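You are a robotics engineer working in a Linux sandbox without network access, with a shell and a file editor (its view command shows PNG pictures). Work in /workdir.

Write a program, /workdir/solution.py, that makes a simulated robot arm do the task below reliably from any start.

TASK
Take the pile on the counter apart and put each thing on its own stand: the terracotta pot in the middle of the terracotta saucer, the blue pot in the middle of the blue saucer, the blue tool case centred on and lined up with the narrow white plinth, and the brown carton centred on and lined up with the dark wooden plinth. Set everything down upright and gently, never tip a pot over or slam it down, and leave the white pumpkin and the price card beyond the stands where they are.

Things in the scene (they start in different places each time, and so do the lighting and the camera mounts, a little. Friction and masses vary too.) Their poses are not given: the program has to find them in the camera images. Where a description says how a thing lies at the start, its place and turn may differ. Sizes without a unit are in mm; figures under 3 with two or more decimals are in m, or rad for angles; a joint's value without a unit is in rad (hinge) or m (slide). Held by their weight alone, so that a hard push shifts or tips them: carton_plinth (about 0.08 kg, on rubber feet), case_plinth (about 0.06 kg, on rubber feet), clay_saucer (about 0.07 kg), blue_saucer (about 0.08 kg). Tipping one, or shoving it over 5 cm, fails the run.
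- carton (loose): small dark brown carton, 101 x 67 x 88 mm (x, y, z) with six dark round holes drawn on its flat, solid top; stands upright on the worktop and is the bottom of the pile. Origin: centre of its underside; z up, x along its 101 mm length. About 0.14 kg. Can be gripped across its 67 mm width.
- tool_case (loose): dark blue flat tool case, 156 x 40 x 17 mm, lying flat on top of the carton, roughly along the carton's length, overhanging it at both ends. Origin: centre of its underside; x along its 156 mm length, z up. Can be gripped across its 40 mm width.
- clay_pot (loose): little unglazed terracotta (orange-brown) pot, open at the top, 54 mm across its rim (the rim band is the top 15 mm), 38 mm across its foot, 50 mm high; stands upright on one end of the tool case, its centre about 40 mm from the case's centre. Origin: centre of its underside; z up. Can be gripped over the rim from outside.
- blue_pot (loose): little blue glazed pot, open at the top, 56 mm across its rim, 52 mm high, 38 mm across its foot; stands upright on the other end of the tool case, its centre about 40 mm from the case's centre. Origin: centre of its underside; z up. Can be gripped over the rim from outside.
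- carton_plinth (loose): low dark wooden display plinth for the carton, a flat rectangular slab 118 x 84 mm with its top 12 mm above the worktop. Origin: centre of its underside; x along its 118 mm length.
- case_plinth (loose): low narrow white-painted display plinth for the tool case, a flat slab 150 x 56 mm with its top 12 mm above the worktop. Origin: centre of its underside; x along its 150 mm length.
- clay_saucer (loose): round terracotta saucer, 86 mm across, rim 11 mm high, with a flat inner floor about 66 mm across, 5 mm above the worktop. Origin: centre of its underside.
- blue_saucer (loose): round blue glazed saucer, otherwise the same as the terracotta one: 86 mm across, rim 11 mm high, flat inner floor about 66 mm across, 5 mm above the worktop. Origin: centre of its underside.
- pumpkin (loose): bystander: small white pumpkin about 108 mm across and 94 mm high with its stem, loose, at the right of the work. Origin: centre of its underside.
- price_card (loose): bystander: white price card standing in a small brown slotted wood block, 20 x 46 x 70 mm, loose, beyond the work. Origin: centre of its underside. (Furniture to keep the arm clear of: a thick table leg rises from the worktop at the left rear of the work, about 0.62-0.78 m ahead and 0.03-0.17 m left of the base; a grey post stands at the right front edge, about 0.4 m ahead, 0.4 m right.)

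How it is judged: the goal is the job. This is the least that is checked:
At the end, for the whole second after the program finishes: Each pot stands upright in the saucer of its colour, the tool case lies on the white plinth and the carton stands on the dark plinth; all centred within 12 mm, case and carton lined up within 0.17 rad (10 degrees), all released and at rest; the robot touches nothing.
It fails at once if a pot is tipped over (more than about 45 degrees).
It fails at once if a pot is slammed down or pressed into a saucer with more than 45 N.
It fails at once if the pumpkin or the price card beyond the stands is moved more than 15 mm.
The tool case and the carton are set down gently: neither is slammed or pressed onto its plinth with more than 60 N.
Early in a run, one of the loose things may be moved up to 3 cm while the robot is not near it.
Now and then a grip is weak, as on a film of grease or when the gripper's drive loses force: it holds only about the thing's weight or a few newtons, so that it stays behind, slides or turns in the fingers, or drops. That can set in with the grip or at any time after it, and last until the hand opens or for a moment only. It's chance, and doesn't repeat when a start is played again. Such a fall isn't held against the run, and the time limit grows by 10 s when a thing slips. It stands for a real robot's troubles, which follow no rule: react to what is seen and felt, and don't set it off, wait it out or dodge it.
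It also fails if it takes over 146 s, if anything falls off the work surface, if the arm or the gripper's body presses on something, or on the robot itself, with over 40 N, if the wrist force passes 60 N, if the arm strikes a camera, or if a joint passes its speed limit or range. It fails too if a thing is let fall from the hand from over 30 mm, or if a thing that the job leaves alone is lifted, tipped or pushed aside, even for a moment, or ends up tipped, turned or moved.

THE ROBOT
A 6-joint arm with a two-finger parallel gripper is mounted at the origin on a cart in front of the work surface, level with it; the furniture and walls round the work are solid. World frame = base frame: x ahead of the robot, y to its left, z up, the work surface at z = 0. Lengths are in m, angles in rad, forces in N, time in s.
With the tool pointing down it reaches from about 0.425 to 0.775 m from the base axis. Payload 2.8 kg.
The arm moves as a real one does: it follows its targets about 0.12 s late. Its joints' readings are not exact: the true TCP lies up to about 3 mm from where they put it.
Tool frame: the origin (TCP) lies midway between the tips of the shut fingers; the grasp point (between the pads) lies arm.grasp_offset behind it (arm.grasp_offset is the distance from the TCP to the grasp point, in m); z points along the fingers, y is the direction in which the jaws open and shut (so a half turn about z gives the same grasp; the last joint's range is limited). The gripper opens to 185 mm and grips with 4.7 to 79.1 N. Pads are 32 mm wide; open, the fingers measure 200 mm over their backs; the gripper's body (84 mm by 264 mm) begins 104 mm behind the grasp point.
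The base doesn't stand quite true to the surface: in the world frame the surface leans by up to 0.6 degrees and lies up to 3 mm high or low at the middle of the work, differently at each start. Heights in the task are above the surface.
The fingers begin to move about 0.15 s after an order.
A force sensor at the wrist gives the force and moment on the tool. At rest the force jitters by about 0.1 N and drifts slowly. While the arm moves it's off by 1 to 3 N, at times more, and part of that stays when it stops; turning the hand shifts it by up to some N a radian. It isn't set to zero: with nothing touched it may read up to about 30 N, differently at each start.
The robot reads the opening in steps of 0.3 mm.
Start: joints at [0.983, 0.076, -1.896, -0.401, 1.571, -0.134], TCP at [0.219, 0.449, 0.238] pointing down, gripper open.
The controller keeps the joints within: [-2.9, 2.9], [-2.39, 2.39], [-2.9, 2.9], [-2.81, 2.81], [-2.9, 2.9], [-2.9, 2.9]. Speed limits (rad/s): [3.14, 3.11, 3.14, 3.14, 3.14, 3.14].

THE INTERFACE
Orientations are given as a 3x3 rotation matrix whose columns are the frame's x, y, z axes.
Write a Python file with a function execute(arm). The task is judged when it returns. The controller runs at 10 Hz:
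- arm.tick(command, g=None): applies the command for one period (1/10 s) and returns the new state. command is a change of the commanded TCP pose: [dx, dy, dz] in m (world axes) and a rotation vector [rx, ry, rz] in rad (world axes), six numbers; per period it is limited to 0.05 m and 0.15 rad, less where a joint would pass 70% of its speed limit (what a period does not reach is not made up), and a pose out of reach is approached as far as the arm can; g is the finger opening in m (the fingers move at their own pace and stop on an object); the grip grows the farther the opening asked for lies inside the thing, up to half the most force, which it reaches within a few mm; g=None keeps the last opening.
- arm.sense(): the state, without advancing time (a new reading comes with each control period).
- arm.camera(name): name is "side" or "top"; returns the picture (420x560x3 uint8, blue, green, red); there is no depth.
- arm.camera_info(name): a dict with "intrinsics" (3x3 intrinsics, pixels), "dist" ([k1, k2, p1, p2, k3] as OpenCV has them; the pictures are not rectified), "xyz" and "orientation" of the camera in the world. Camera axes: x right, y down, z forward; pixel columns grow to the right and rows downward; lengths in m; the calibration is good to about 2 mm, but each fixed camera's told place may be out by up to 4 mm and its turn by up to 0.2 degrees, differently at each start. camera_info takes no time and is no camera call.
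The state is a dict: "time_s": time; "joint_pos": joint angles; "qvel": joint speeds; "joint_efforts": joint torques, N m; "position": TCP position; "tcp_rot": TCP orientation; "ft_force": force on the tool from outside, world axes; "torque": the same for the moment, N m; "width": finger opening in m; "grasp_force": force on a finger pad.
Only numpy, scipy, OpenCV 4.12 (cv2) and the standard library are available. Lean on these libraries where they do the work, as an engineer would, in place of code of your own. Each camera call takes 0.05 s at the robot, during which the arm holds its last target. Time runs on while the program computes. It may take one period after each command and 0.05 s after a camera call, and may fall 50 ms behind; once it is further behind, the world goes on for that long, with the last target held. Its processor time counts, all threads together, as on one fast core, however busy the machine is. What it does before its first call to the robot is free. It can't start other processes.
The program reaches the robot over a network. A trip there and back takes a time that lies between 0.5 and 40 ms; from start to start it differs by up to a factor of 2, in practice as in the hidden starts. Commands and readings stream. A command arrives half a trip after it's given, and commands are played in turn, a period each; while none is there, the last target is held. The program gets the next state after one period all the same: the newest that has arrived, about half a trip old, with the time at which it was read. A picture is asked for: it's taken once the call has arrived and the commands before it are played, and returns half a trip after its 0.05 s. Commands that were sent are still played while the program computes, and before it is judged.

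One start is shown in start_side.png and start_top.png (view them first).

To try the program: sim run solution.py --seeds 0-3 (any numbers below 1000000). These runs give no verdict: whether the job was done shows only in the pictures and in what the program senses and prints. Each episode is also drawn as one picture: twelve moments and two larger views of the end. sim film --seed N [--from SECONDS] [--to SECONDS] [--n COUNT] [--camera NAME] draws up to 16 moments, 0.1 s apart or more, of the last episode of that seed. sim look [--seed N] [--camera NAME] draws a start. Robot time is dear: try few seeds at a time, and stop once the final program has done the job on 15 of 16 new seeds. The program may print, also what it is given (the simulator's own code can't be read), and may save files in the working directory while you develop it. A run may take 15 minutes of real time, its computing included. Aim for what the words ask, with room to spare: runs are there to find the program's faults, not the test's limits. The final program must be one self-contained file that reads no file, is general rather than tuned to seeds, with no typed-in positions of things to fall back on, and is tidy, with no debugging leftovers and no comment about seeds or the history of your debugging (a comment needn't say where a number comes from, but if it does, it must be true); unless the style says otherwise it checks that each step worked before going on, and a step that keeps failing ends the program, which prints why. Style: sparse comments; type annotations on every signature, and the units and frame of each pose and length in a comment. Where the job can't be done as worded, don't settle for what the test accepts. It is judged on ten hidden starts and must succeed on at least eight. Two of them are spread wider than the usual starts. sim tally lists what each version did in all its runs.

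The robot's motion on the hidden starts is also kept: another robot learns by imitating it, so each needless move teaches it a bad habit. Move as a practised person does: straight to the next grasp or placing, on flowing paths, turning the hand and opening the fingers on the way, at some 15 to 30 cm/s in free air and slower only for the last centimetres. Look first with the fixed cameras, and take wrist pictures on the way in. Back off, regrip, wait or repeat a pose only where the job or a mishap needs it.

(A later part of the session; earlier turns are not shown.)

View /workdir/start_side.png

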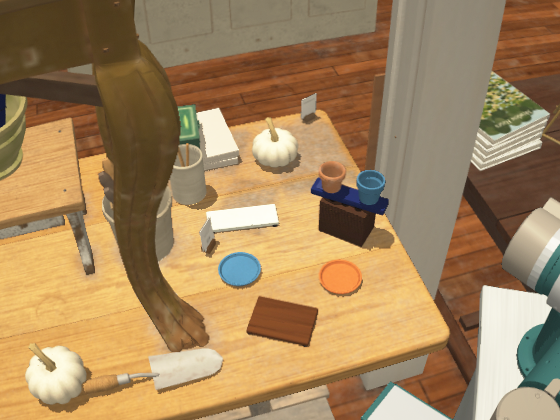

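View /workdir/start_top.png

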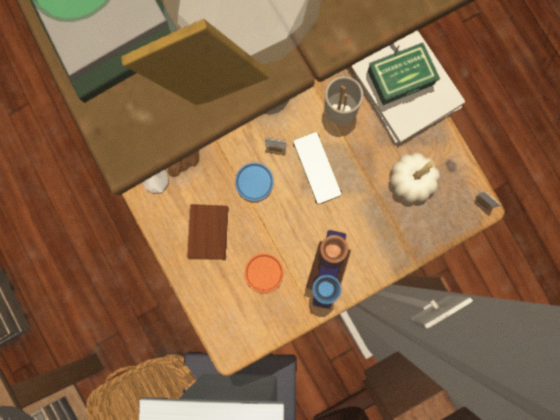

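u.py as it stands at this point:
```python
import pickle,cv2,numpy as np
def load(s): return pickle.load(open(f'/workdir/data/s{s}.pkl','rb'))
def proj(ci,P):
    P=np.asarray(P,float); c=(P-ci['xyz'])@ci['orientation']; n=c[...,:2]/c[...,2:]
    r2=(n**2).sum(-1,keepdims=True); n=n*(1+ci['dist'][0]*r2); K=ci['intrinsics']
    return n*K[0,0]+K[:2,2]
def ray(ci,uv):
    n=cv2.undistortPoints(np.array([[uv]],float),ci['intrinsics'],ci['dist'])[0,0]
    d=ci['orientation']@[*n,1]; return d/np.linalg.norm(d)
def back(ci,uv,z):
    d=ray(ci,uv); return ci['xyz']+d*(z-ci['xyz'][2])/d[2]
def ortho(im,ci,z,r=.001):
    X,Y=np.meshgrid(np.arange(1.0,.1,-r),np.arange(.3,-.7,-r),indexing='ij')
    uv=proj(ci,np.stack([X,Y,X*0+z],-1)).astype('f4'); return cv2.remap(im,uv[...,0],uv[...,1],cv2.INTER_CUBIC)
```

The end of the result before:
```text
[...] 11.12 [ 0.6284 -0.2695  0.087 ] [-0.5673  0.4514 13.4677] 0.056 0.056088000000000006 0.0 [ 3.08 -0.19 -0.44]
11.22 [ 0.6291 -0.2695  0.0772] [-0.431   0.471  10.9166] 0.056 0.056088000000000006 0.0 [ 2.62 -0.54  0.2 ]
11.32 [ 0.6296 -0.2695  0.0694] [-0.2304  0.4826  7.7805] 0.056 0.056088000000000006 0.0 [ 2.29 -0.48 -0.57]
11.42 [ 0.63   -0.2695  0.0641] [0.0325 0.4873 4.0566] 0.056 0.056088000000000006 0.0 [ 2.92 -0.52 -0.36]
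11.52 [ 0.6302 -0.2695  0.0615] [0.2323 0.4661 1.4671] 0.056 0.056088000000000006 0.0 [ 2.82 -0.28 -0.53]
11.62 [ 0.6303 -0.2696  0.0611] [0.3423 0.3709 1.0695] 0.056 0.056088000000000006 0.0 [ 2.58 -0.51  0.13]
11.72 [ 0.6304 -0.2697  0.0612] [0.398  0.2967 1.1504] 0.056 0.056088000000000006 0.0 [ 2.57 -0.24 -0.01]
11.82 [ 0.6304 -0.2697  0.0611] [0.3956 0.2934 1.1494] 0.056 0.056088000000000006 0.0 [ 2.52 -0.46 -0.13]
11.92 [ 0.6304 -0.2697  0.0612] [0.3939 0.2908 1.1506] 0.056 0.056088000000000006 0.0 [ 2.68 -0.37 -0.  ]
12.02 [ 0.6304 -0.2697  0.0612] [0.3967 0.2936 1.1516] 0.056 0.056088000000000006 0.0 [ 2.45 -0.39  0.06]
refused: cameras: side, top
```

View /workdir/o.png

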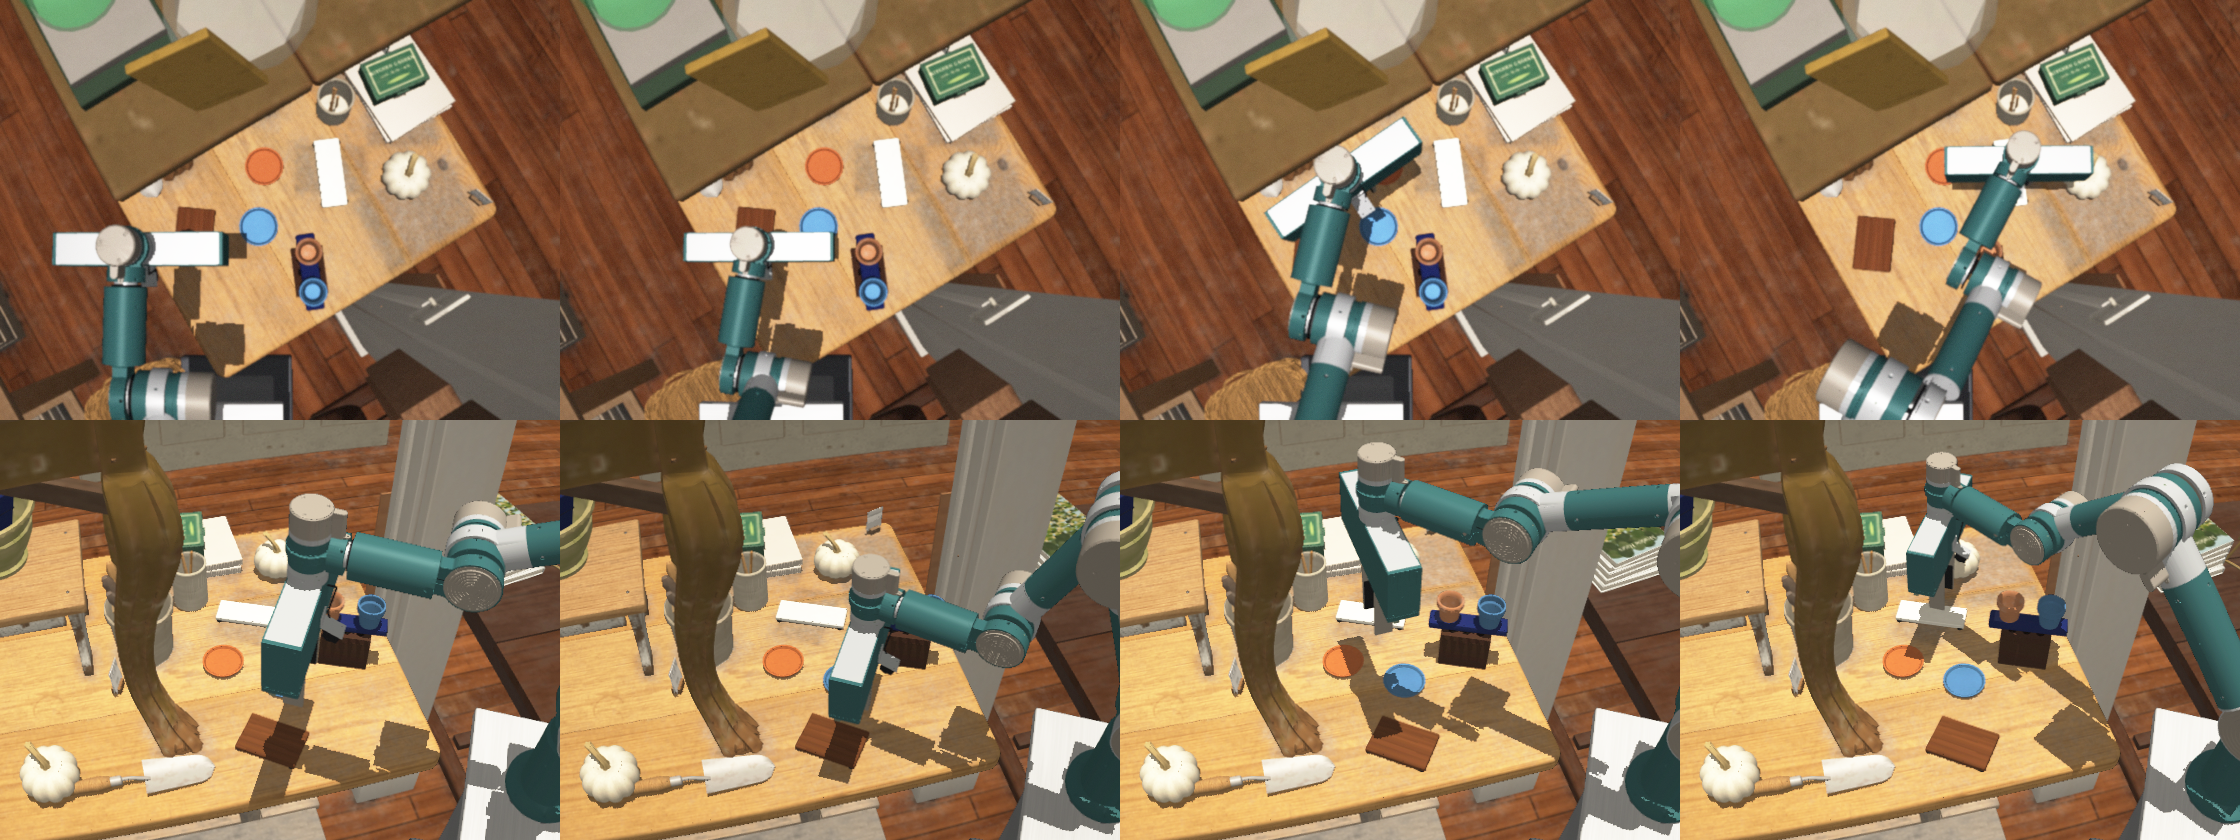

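```bash
cd /workdir; python3 - <<'E'
from u import *
from scipy.spatial.transform import Rotation as Ro
from scipy.optimize import least_squares
np.set_printoptions(precision=4,suppress=True,linewidth=200)
log,pics=pickle.load(open('data/probe.pkl','rb'))
rows=[]
for n in('top','side'):
  r=[]
  for p in pics:
    im,ci=p[n]; s=p['s']; c=proj(ci,s['position']+[0,0,.14]).astype(int)
    im=cv2.copyMakeBorder(im,100,100,100,100,0)[c[1]:c[1]+200,c[0]:c[0]+200]; im=cv2.resize(im,None,fx=3,fy=3,interpolation=cv2.INTER_CUBIC)
    for q in [(0,0,0)]+[(x,y,z) for x in(-.042,.042) for y in(-.132,.132) for z in(-.1155,-.2)]+[(0,0,-.3),(0,0,-.35)]:
        u=(proj(ci,s['position']+s['tcp_rot']@q)-c+100.5)*3; cv2.circle(im,tuple(u.astype(int)),2,(0,0,255),-1)
    r.append(im)
    if n=='top':print(s['joint_pos'],s['position'])
  rows+=r
cv2.imwrite('o.png',np.vstack([np.hstack([rows[2],rows[5],rows[6]]),np.hstack(rows[7:10])]))
Q=np.array([s['joint_pos'] for s,_,_ in log]);P=np.array([s['position'] for s,_,_ in log]);R=np.array([s['tcp_rot'] for s,_,_ in log])
def f(a):
    t2=Q[:,1];t3=t2-Q[:,2];t4=t3+Q[:,3]
    r=a[0]*np.sin(t2)+a[1]*np.sin(t3)+a[2]*np.sin(t4); z=a[3]+a[0]*np.cos(t2)+a[1]*np.cos(t3)+a[2]*np.cos(t4)
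    c,s=np.cos(Q[:,0]),np.sin(Q[:,0])
    return (np.c_[r*c-a[4]*s,r*s+a[4]*c,z]+a[5]*R[:,:,2]-P).ravel()
r=least_squares(f,[.3,.3,.2,.2,.05,.25]);print(r.x,abs(r.fun).max())
E
```

View /workdir/o.png

View /workdir/pics/film_27_3.png

```text
[-0.0344  0.0242 -2.0235 -0.4788  1.5708 -0.0349] [0.4702 0.0507 0.2208]
[-0.1803  0.4302 -2.2986 -1.1606  1.5708 -0.1802] [ 0.4804 -0.0197  0.0611]
[-0.2512  0.3419 -1.7017 -0.4742  1.5719 -0.8513] [ 0.5802 -0.0796  0.2007]
[-0.5523  0.5172 -1.6311 -0.7505  1.6761 -0.5435] [ 0.6204 -0.2693  0.191 ]
[-0.5022  0.7883 -1.4879 -0.7079  1.5715 -0.5021] [ 0.6304 -0.2697  0.0612]
[0.3639 0.2775 0.2123 0.2636 0.0668 0.2796] 1.2983736308314064e-10
```

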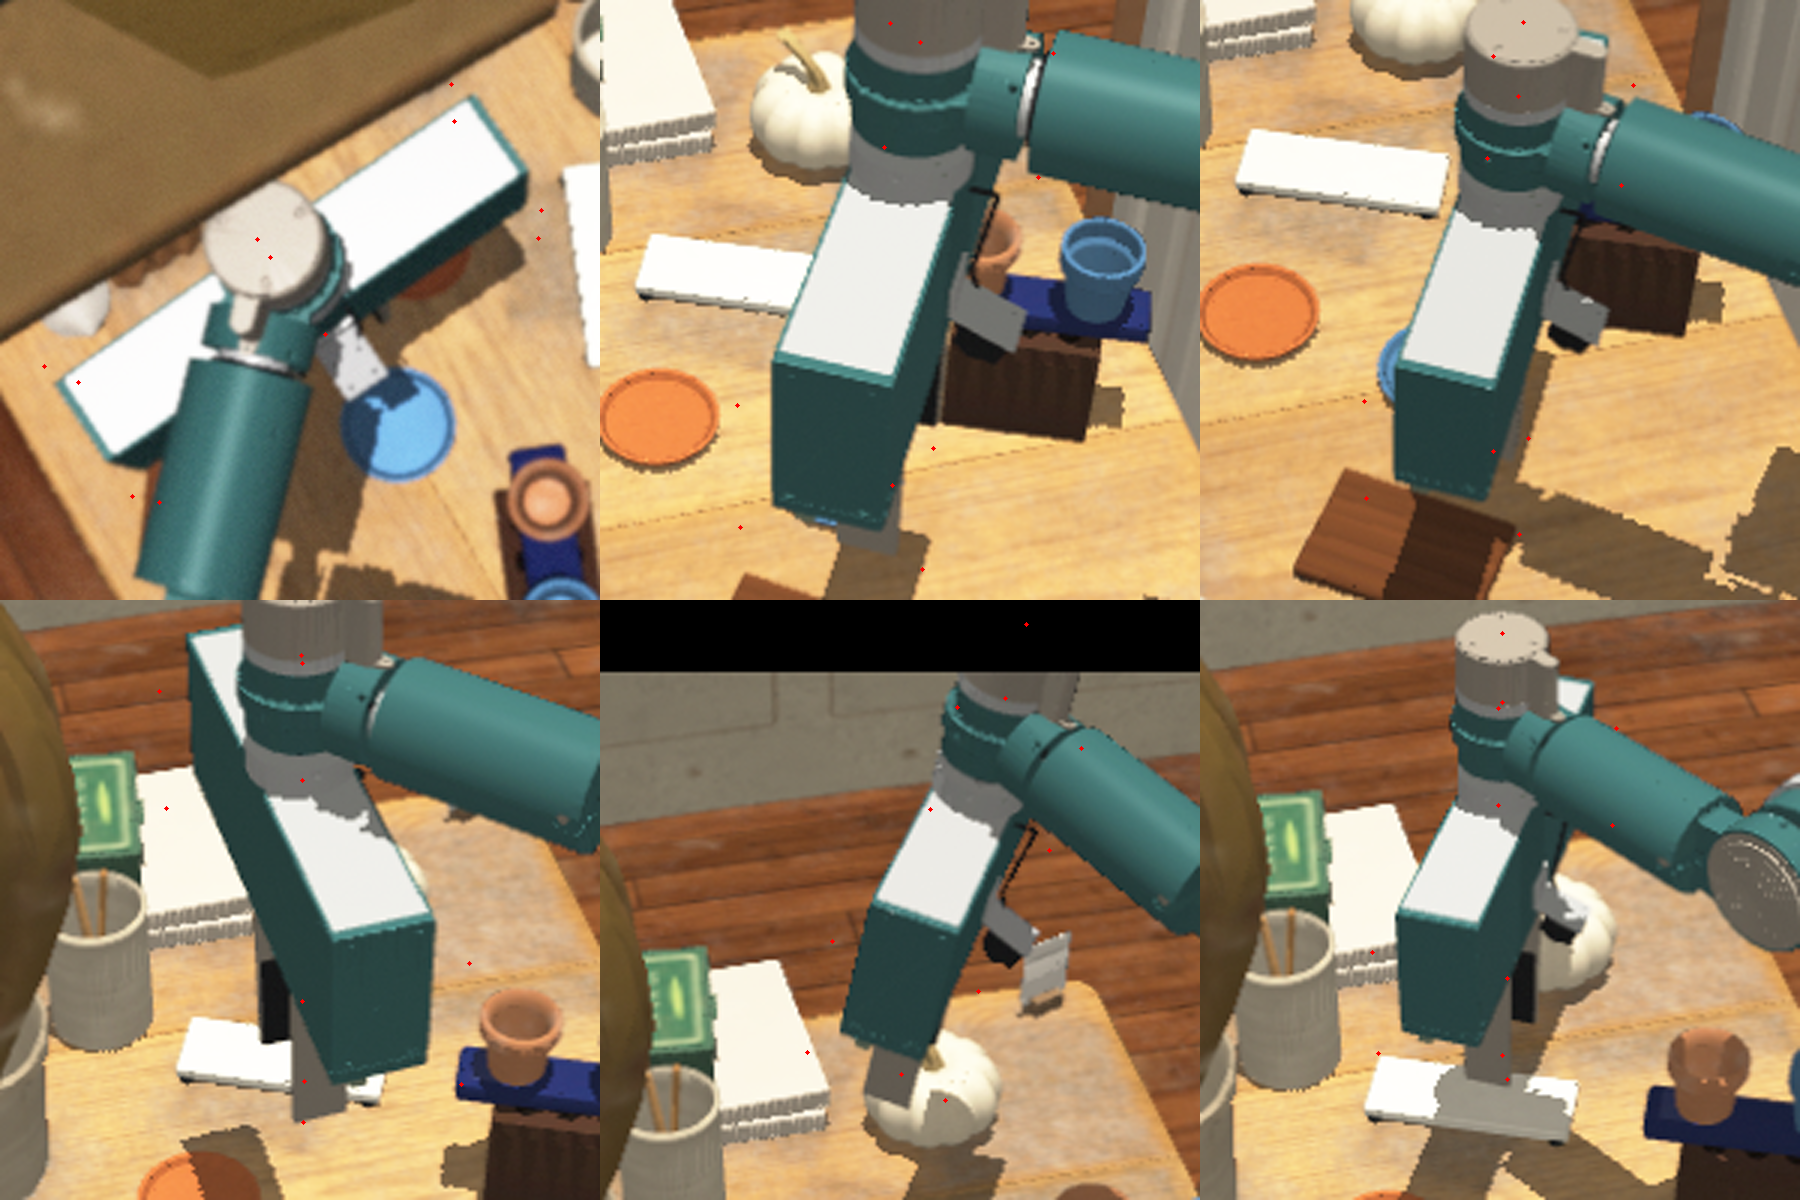

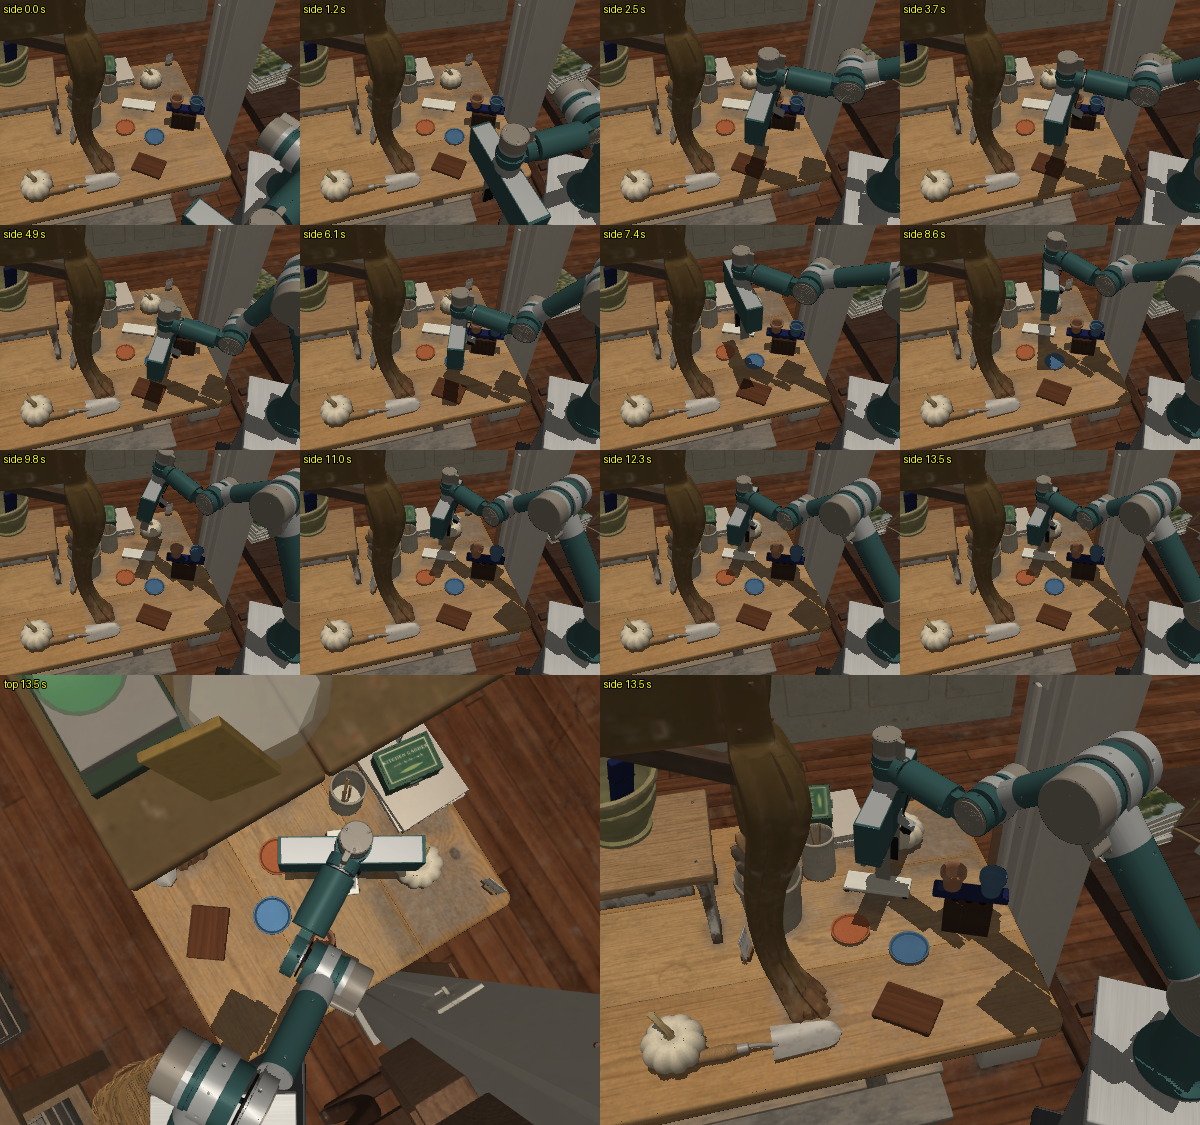

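```bash
cd /workdir; cat > st.py <<'E'
from u import *
import sys
from scipy.spatial.transform import Rotation as Ro
from scipy.optimize import least_squares
from scipy.sparse import lil_matrix
np.set_printoptions(precision=3,suppress=True,linewidth=200)
out=[]
for n in('side','top'):
    D=[load(s)[n] for s in range(24)]
    print(np.std([c['xyz'] for _,c in D],0))
    def prep(im):
        g=np.log(cv2.cvtColor(im,cv2.COLOR_BGR2GRAY).astype('f4')+10); g=cv2.GaussianBlur(g,(0,0),1)-cv2.GaussianBlur(g,(0,0),4)
        g/=np.sqrt(cv2.GaussianBlur(g*g,(0,0),6))+.01; return np.clip(128+45*g,0,255).astype('u1')
    G=[prep(i) for i,_ in D]; ref=3
    p0=cv2.goodFeaturesToTrack(G[ref],900,.01,9); obs=[]
    for k in range(24):
        g=np.array([proj(D[k][1],back(D[ref][1],p[0],.15)) for p in p0],'f4')[:,None]
        p1,st,e=cv2.calcOpticalFlowPyrLK(G[ref],G[k],p0,g.copy(),winSize=(15,15),maxLevel=2,flags=cv2.OPTFLOW_USE_INITIAL_FLOW)
        pb,_,_=cv2.calcOpticalFlowPyrLK(G[k],G[ref],p1,p0.copy(),winSize=(15,15),maxLevel=1,flags=cv2.OPTFLOW_USE_INITIAL_FLOW)
        ok=(st[:,0]>0)&(np.linalg.norm(pb-p0,axis=2)[:,0]<.4)&(e[:,0]<18)
        obs+=[(k,i,*p1[i,0]) for i in np.where(ok)[0]]
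    obs=np.array(obs); cnt=np.bincount(obs[:,1].astype(int),minlength=len(p0)); ids=np.where(cnt>=10)[0]
    C=[dict(c) for _,c in D]; X={}
    for it in range(5):
        E={}
        for i in ids:
            o=obs[obs[:,1]==i]
            xyz=np.array([C[int(k)]['xyz'] for k in o[:,0]]);Rs=np.array([C[int(k)]['orientation'] for k in o[:,0]]);c0=dict(C[0],xyz=0,orientation=np.eye(3))
            r=least_squares(lambda x:(proj(c0,np.einsum('ni,nij->nj',x-xyz,Rs))-o[:,2:]).ravel(),X.get(i,back(D[ref][1],p0[i,0],0)),loss='soft_l1',f_scale=.5); X[i]=r.x;E[i]=np.median(abs(r.fun))
        for k in range(24):
            o=obs[(obs[:,0]==k)&np.isin(obs[:,1],ids)];P=np.array([X[int(i)] for i in o[:,1]]);c=D[k][1]
            mk=lambda a:dict(c,xyz=c['xyz']+a[:3],orientation=Ro.from_rotvec(a[3:]).as_matrix()@c['orientation'])
            r=least_squares(lambda a:np.r_[(proj(mk(a),P)-o[:,2:]).ravel(),a/.01],np.zeros(6),loss='soft_l1',f_scale=.5);C[k]=mk(r.x)
    im=cv2.resize(D[ref][0],None,fx=3.5,fy=3.5)
    for i in ids:
        if E[i]<.4:
            u=tuple((p0[i,0]*3.5).astype(int)); cv2.circle(im,u,2,(0,0,255),-1)
            cv2.putText(im,('%d,%d,%d'%tuple(np.round(X[i]*100))) if X[i][2]>.06 else '%d'%round(X[i][2]*100),u,0,.4,(255,255,0),1,cv2.LINE_AA)
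    cv2.imwrite(f'st_{n}.png',im)
E
python3 st.py
```

View /workdir/st_side.png

View /workdir/st_top.png

```text
[0.013 0.014 0.011]
[0.015 0.01  0.014]
```

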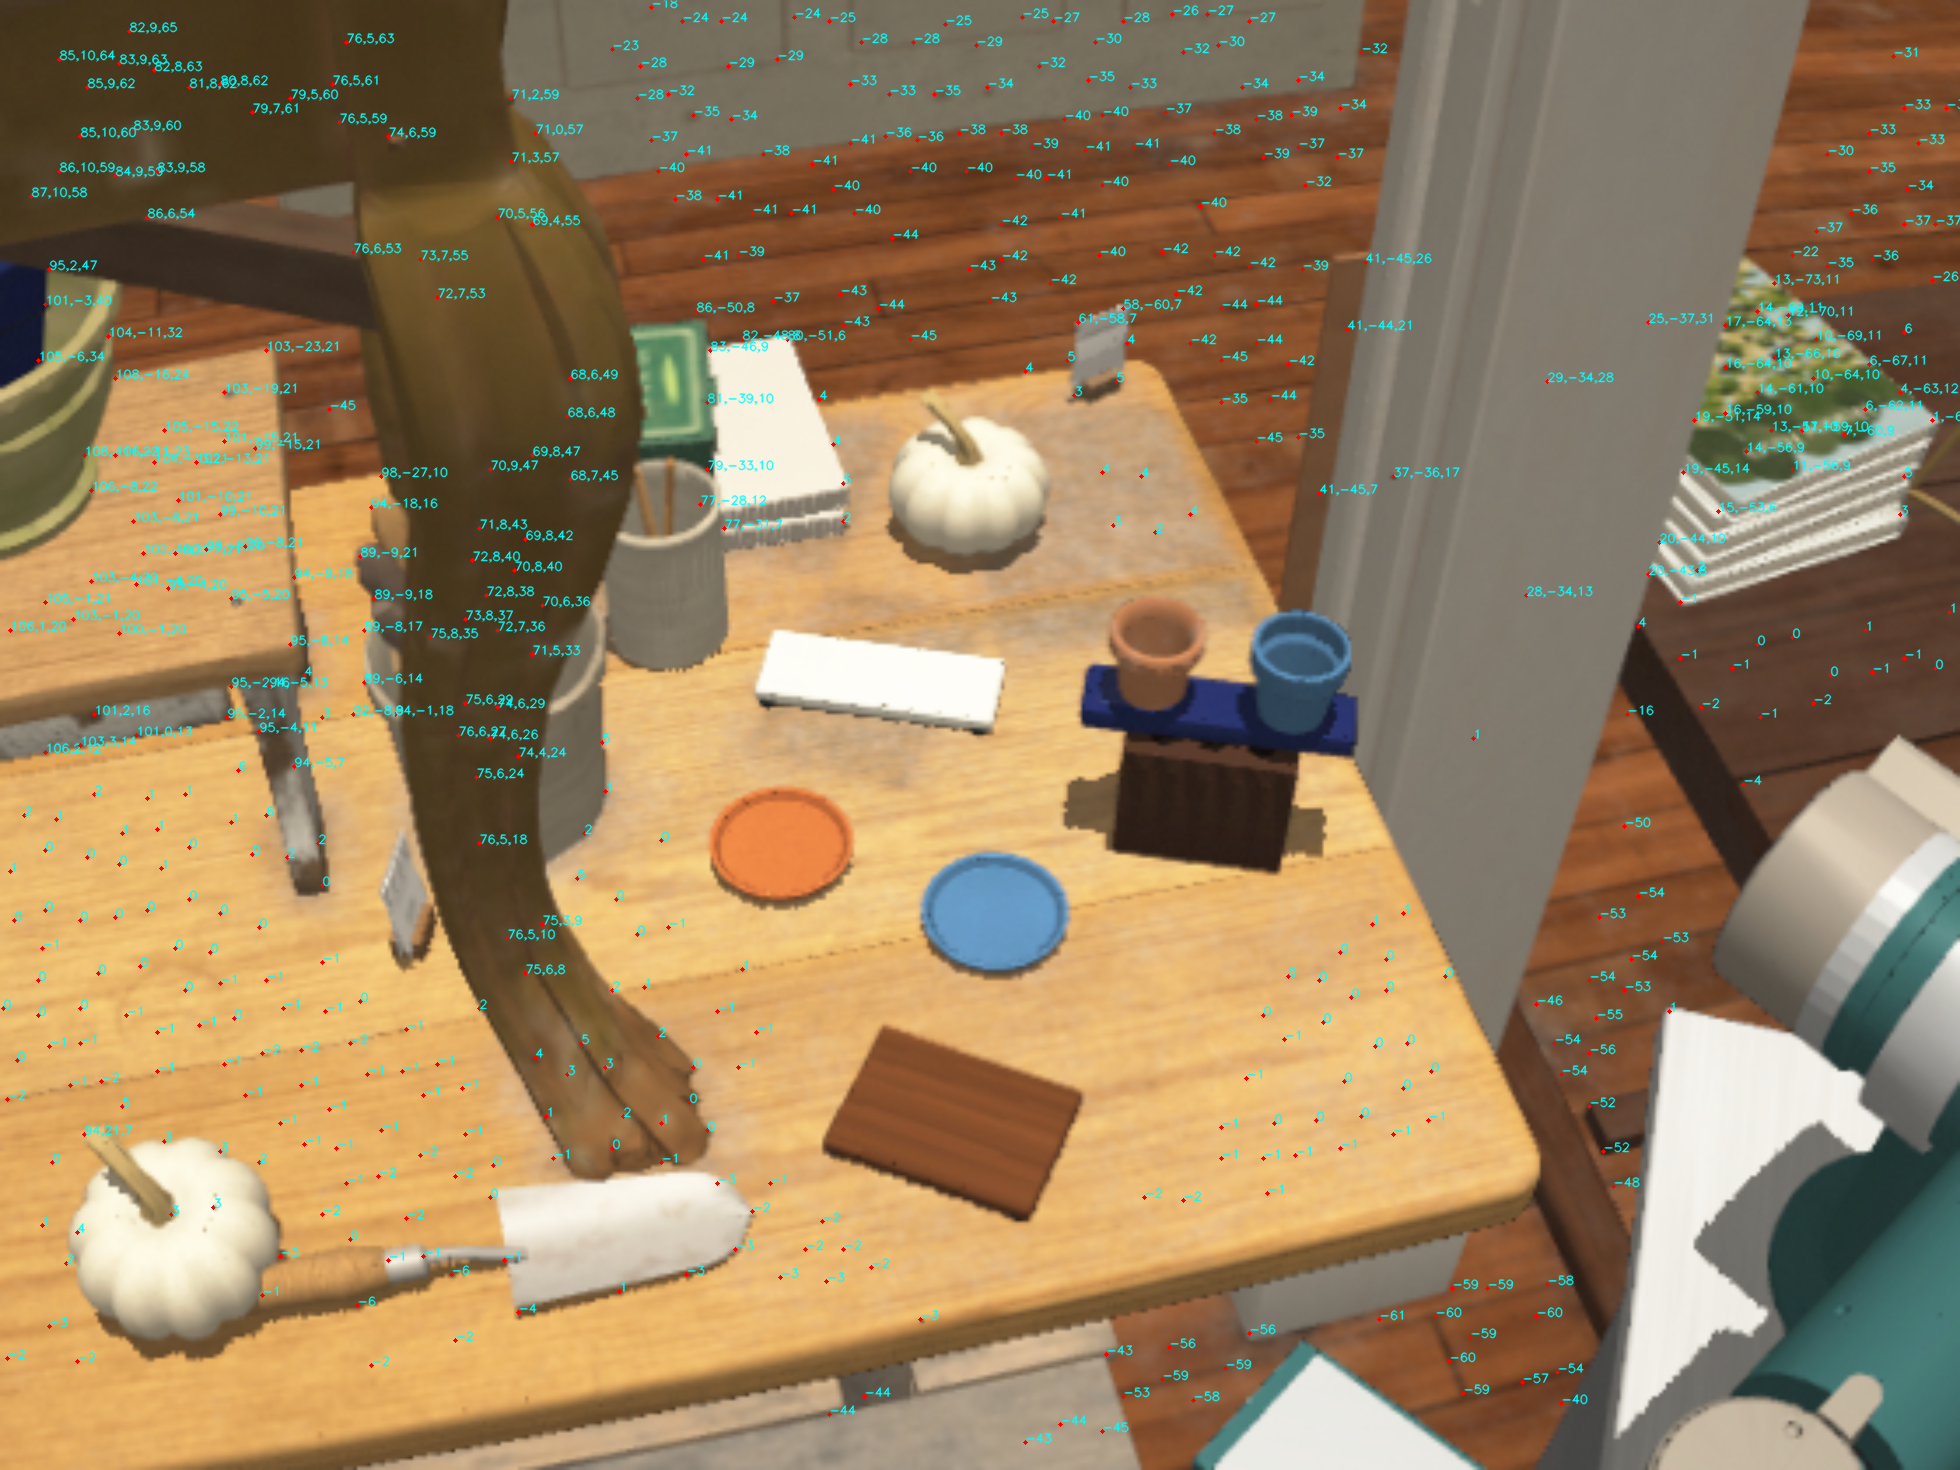

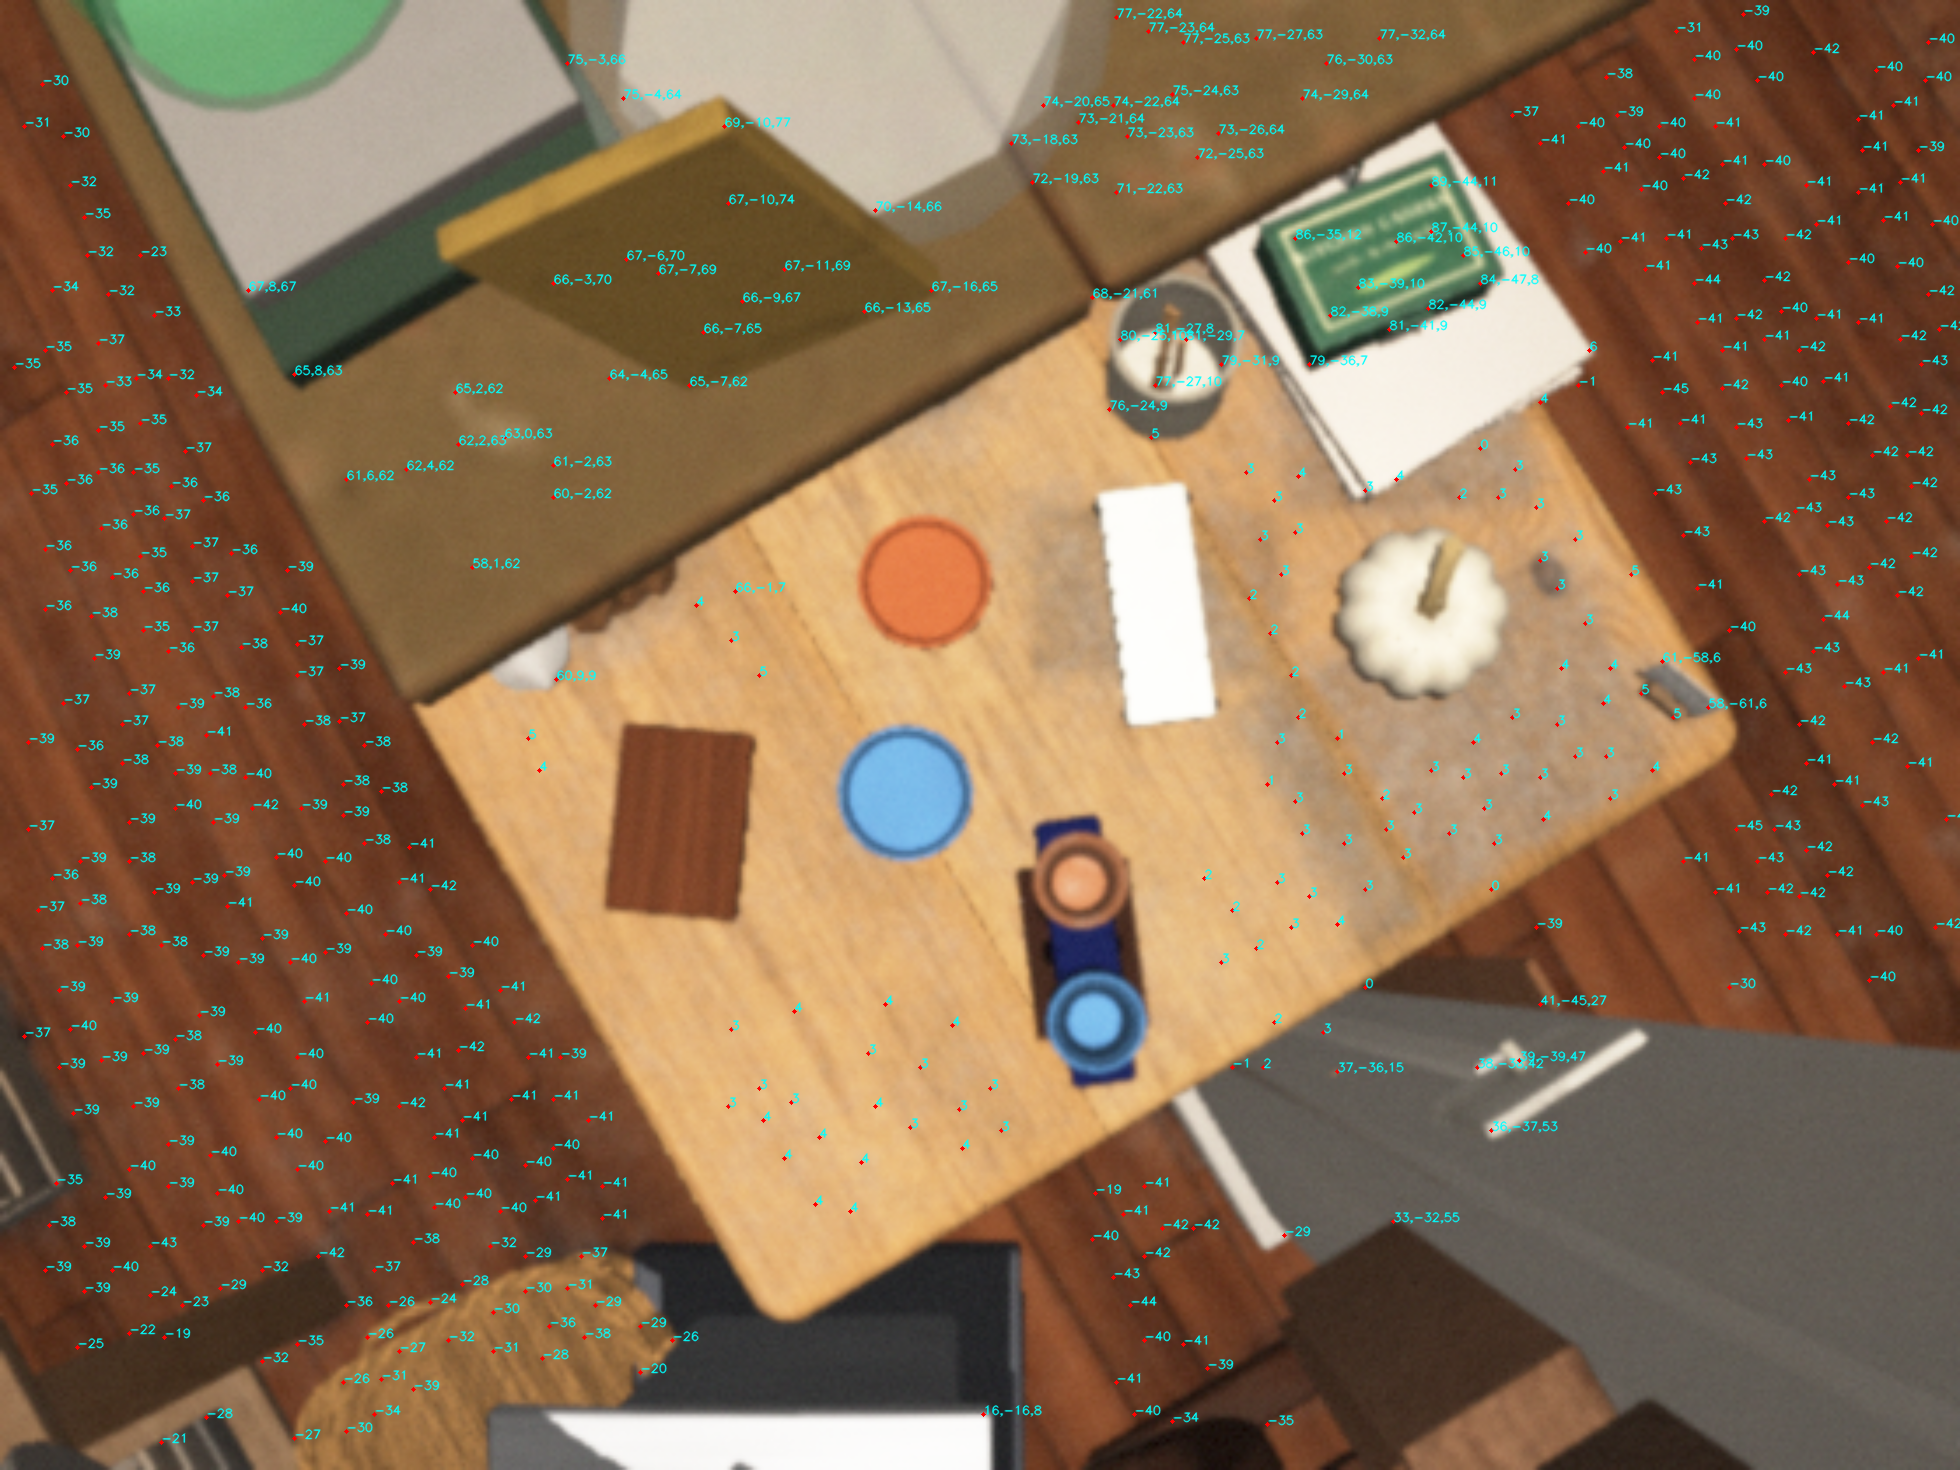

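```bash
cd /workdir; python3 - <<'E'
from u import *
rows=[]
for s in (6,10,11,20,22,23):
  r=[]
  for n in('top','side'):
    im,ci=load(s)[n]
    X,Y=np.meshgrid(np.linspace(.4,.68,30),np.linspace(-.3,.08,30)); uv=proj(ci,np.stack([X,Y,0*X],-1)).astype(int)
    w=np.median(im[uv[...,1],uv[...,0]].reshape(-1,3),0); print(s,n,w,np.percentile(im.reshape(-1,3),.3,axis=0))
    c=im[110:330,130:450] if n=='top' else im[140:360,120:440]
    L=np.log((c+8.)/(w+8)); u=L[...,2]-L[...,1]; v=L[...,0]-L[...,1]
    cm=lambda a,lo,hi:cv2.applyColorMap(np.clip((a-lo)/(hi-lo)*255,0,255).astype('u1'),cv2.COLORMAP_TURBO)
    r+=[c,cm(u,-.6,.6),cm(v,-.4,1.6)]
  rows.append(np.hstack(r))
rows.append(cv2.applyColorMap(np.tile(np.linspace(0,255,1920).astype('u1'),(20,1)),cv2.COLORMAP_TURBO))
cv2.imwrite('o.png',np.vstack(rows))
E
```

View /workdir/o.png

```text
6 top [116. 167. 216.] [15. 22. 30.]
6 side [116. 171. 224.] [20. 26. 23.]
10 top [123. 183. 232.] [24. 36. 48.]
10 side [108. 170. 223.] [28. 46. 38.]
11 top [109. 158. 209.] [22. 34. 33.]
11 side [112. 163. 216.] [34. 53. 46.]
20 top [105. 157. 203.] [19. 25. 31.]
20 side [124. 183. 231.] [27. 32. 27.]
22 top [137. 203. 244.] [20. 29. 33.]
22 side [126. 189. 238.] [24. 36. 29.]
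23 top [ 84. 132. 183.] [17. 28. 31.]
23 side [ 95. 156. 212.] [27. 45. 31.]
```

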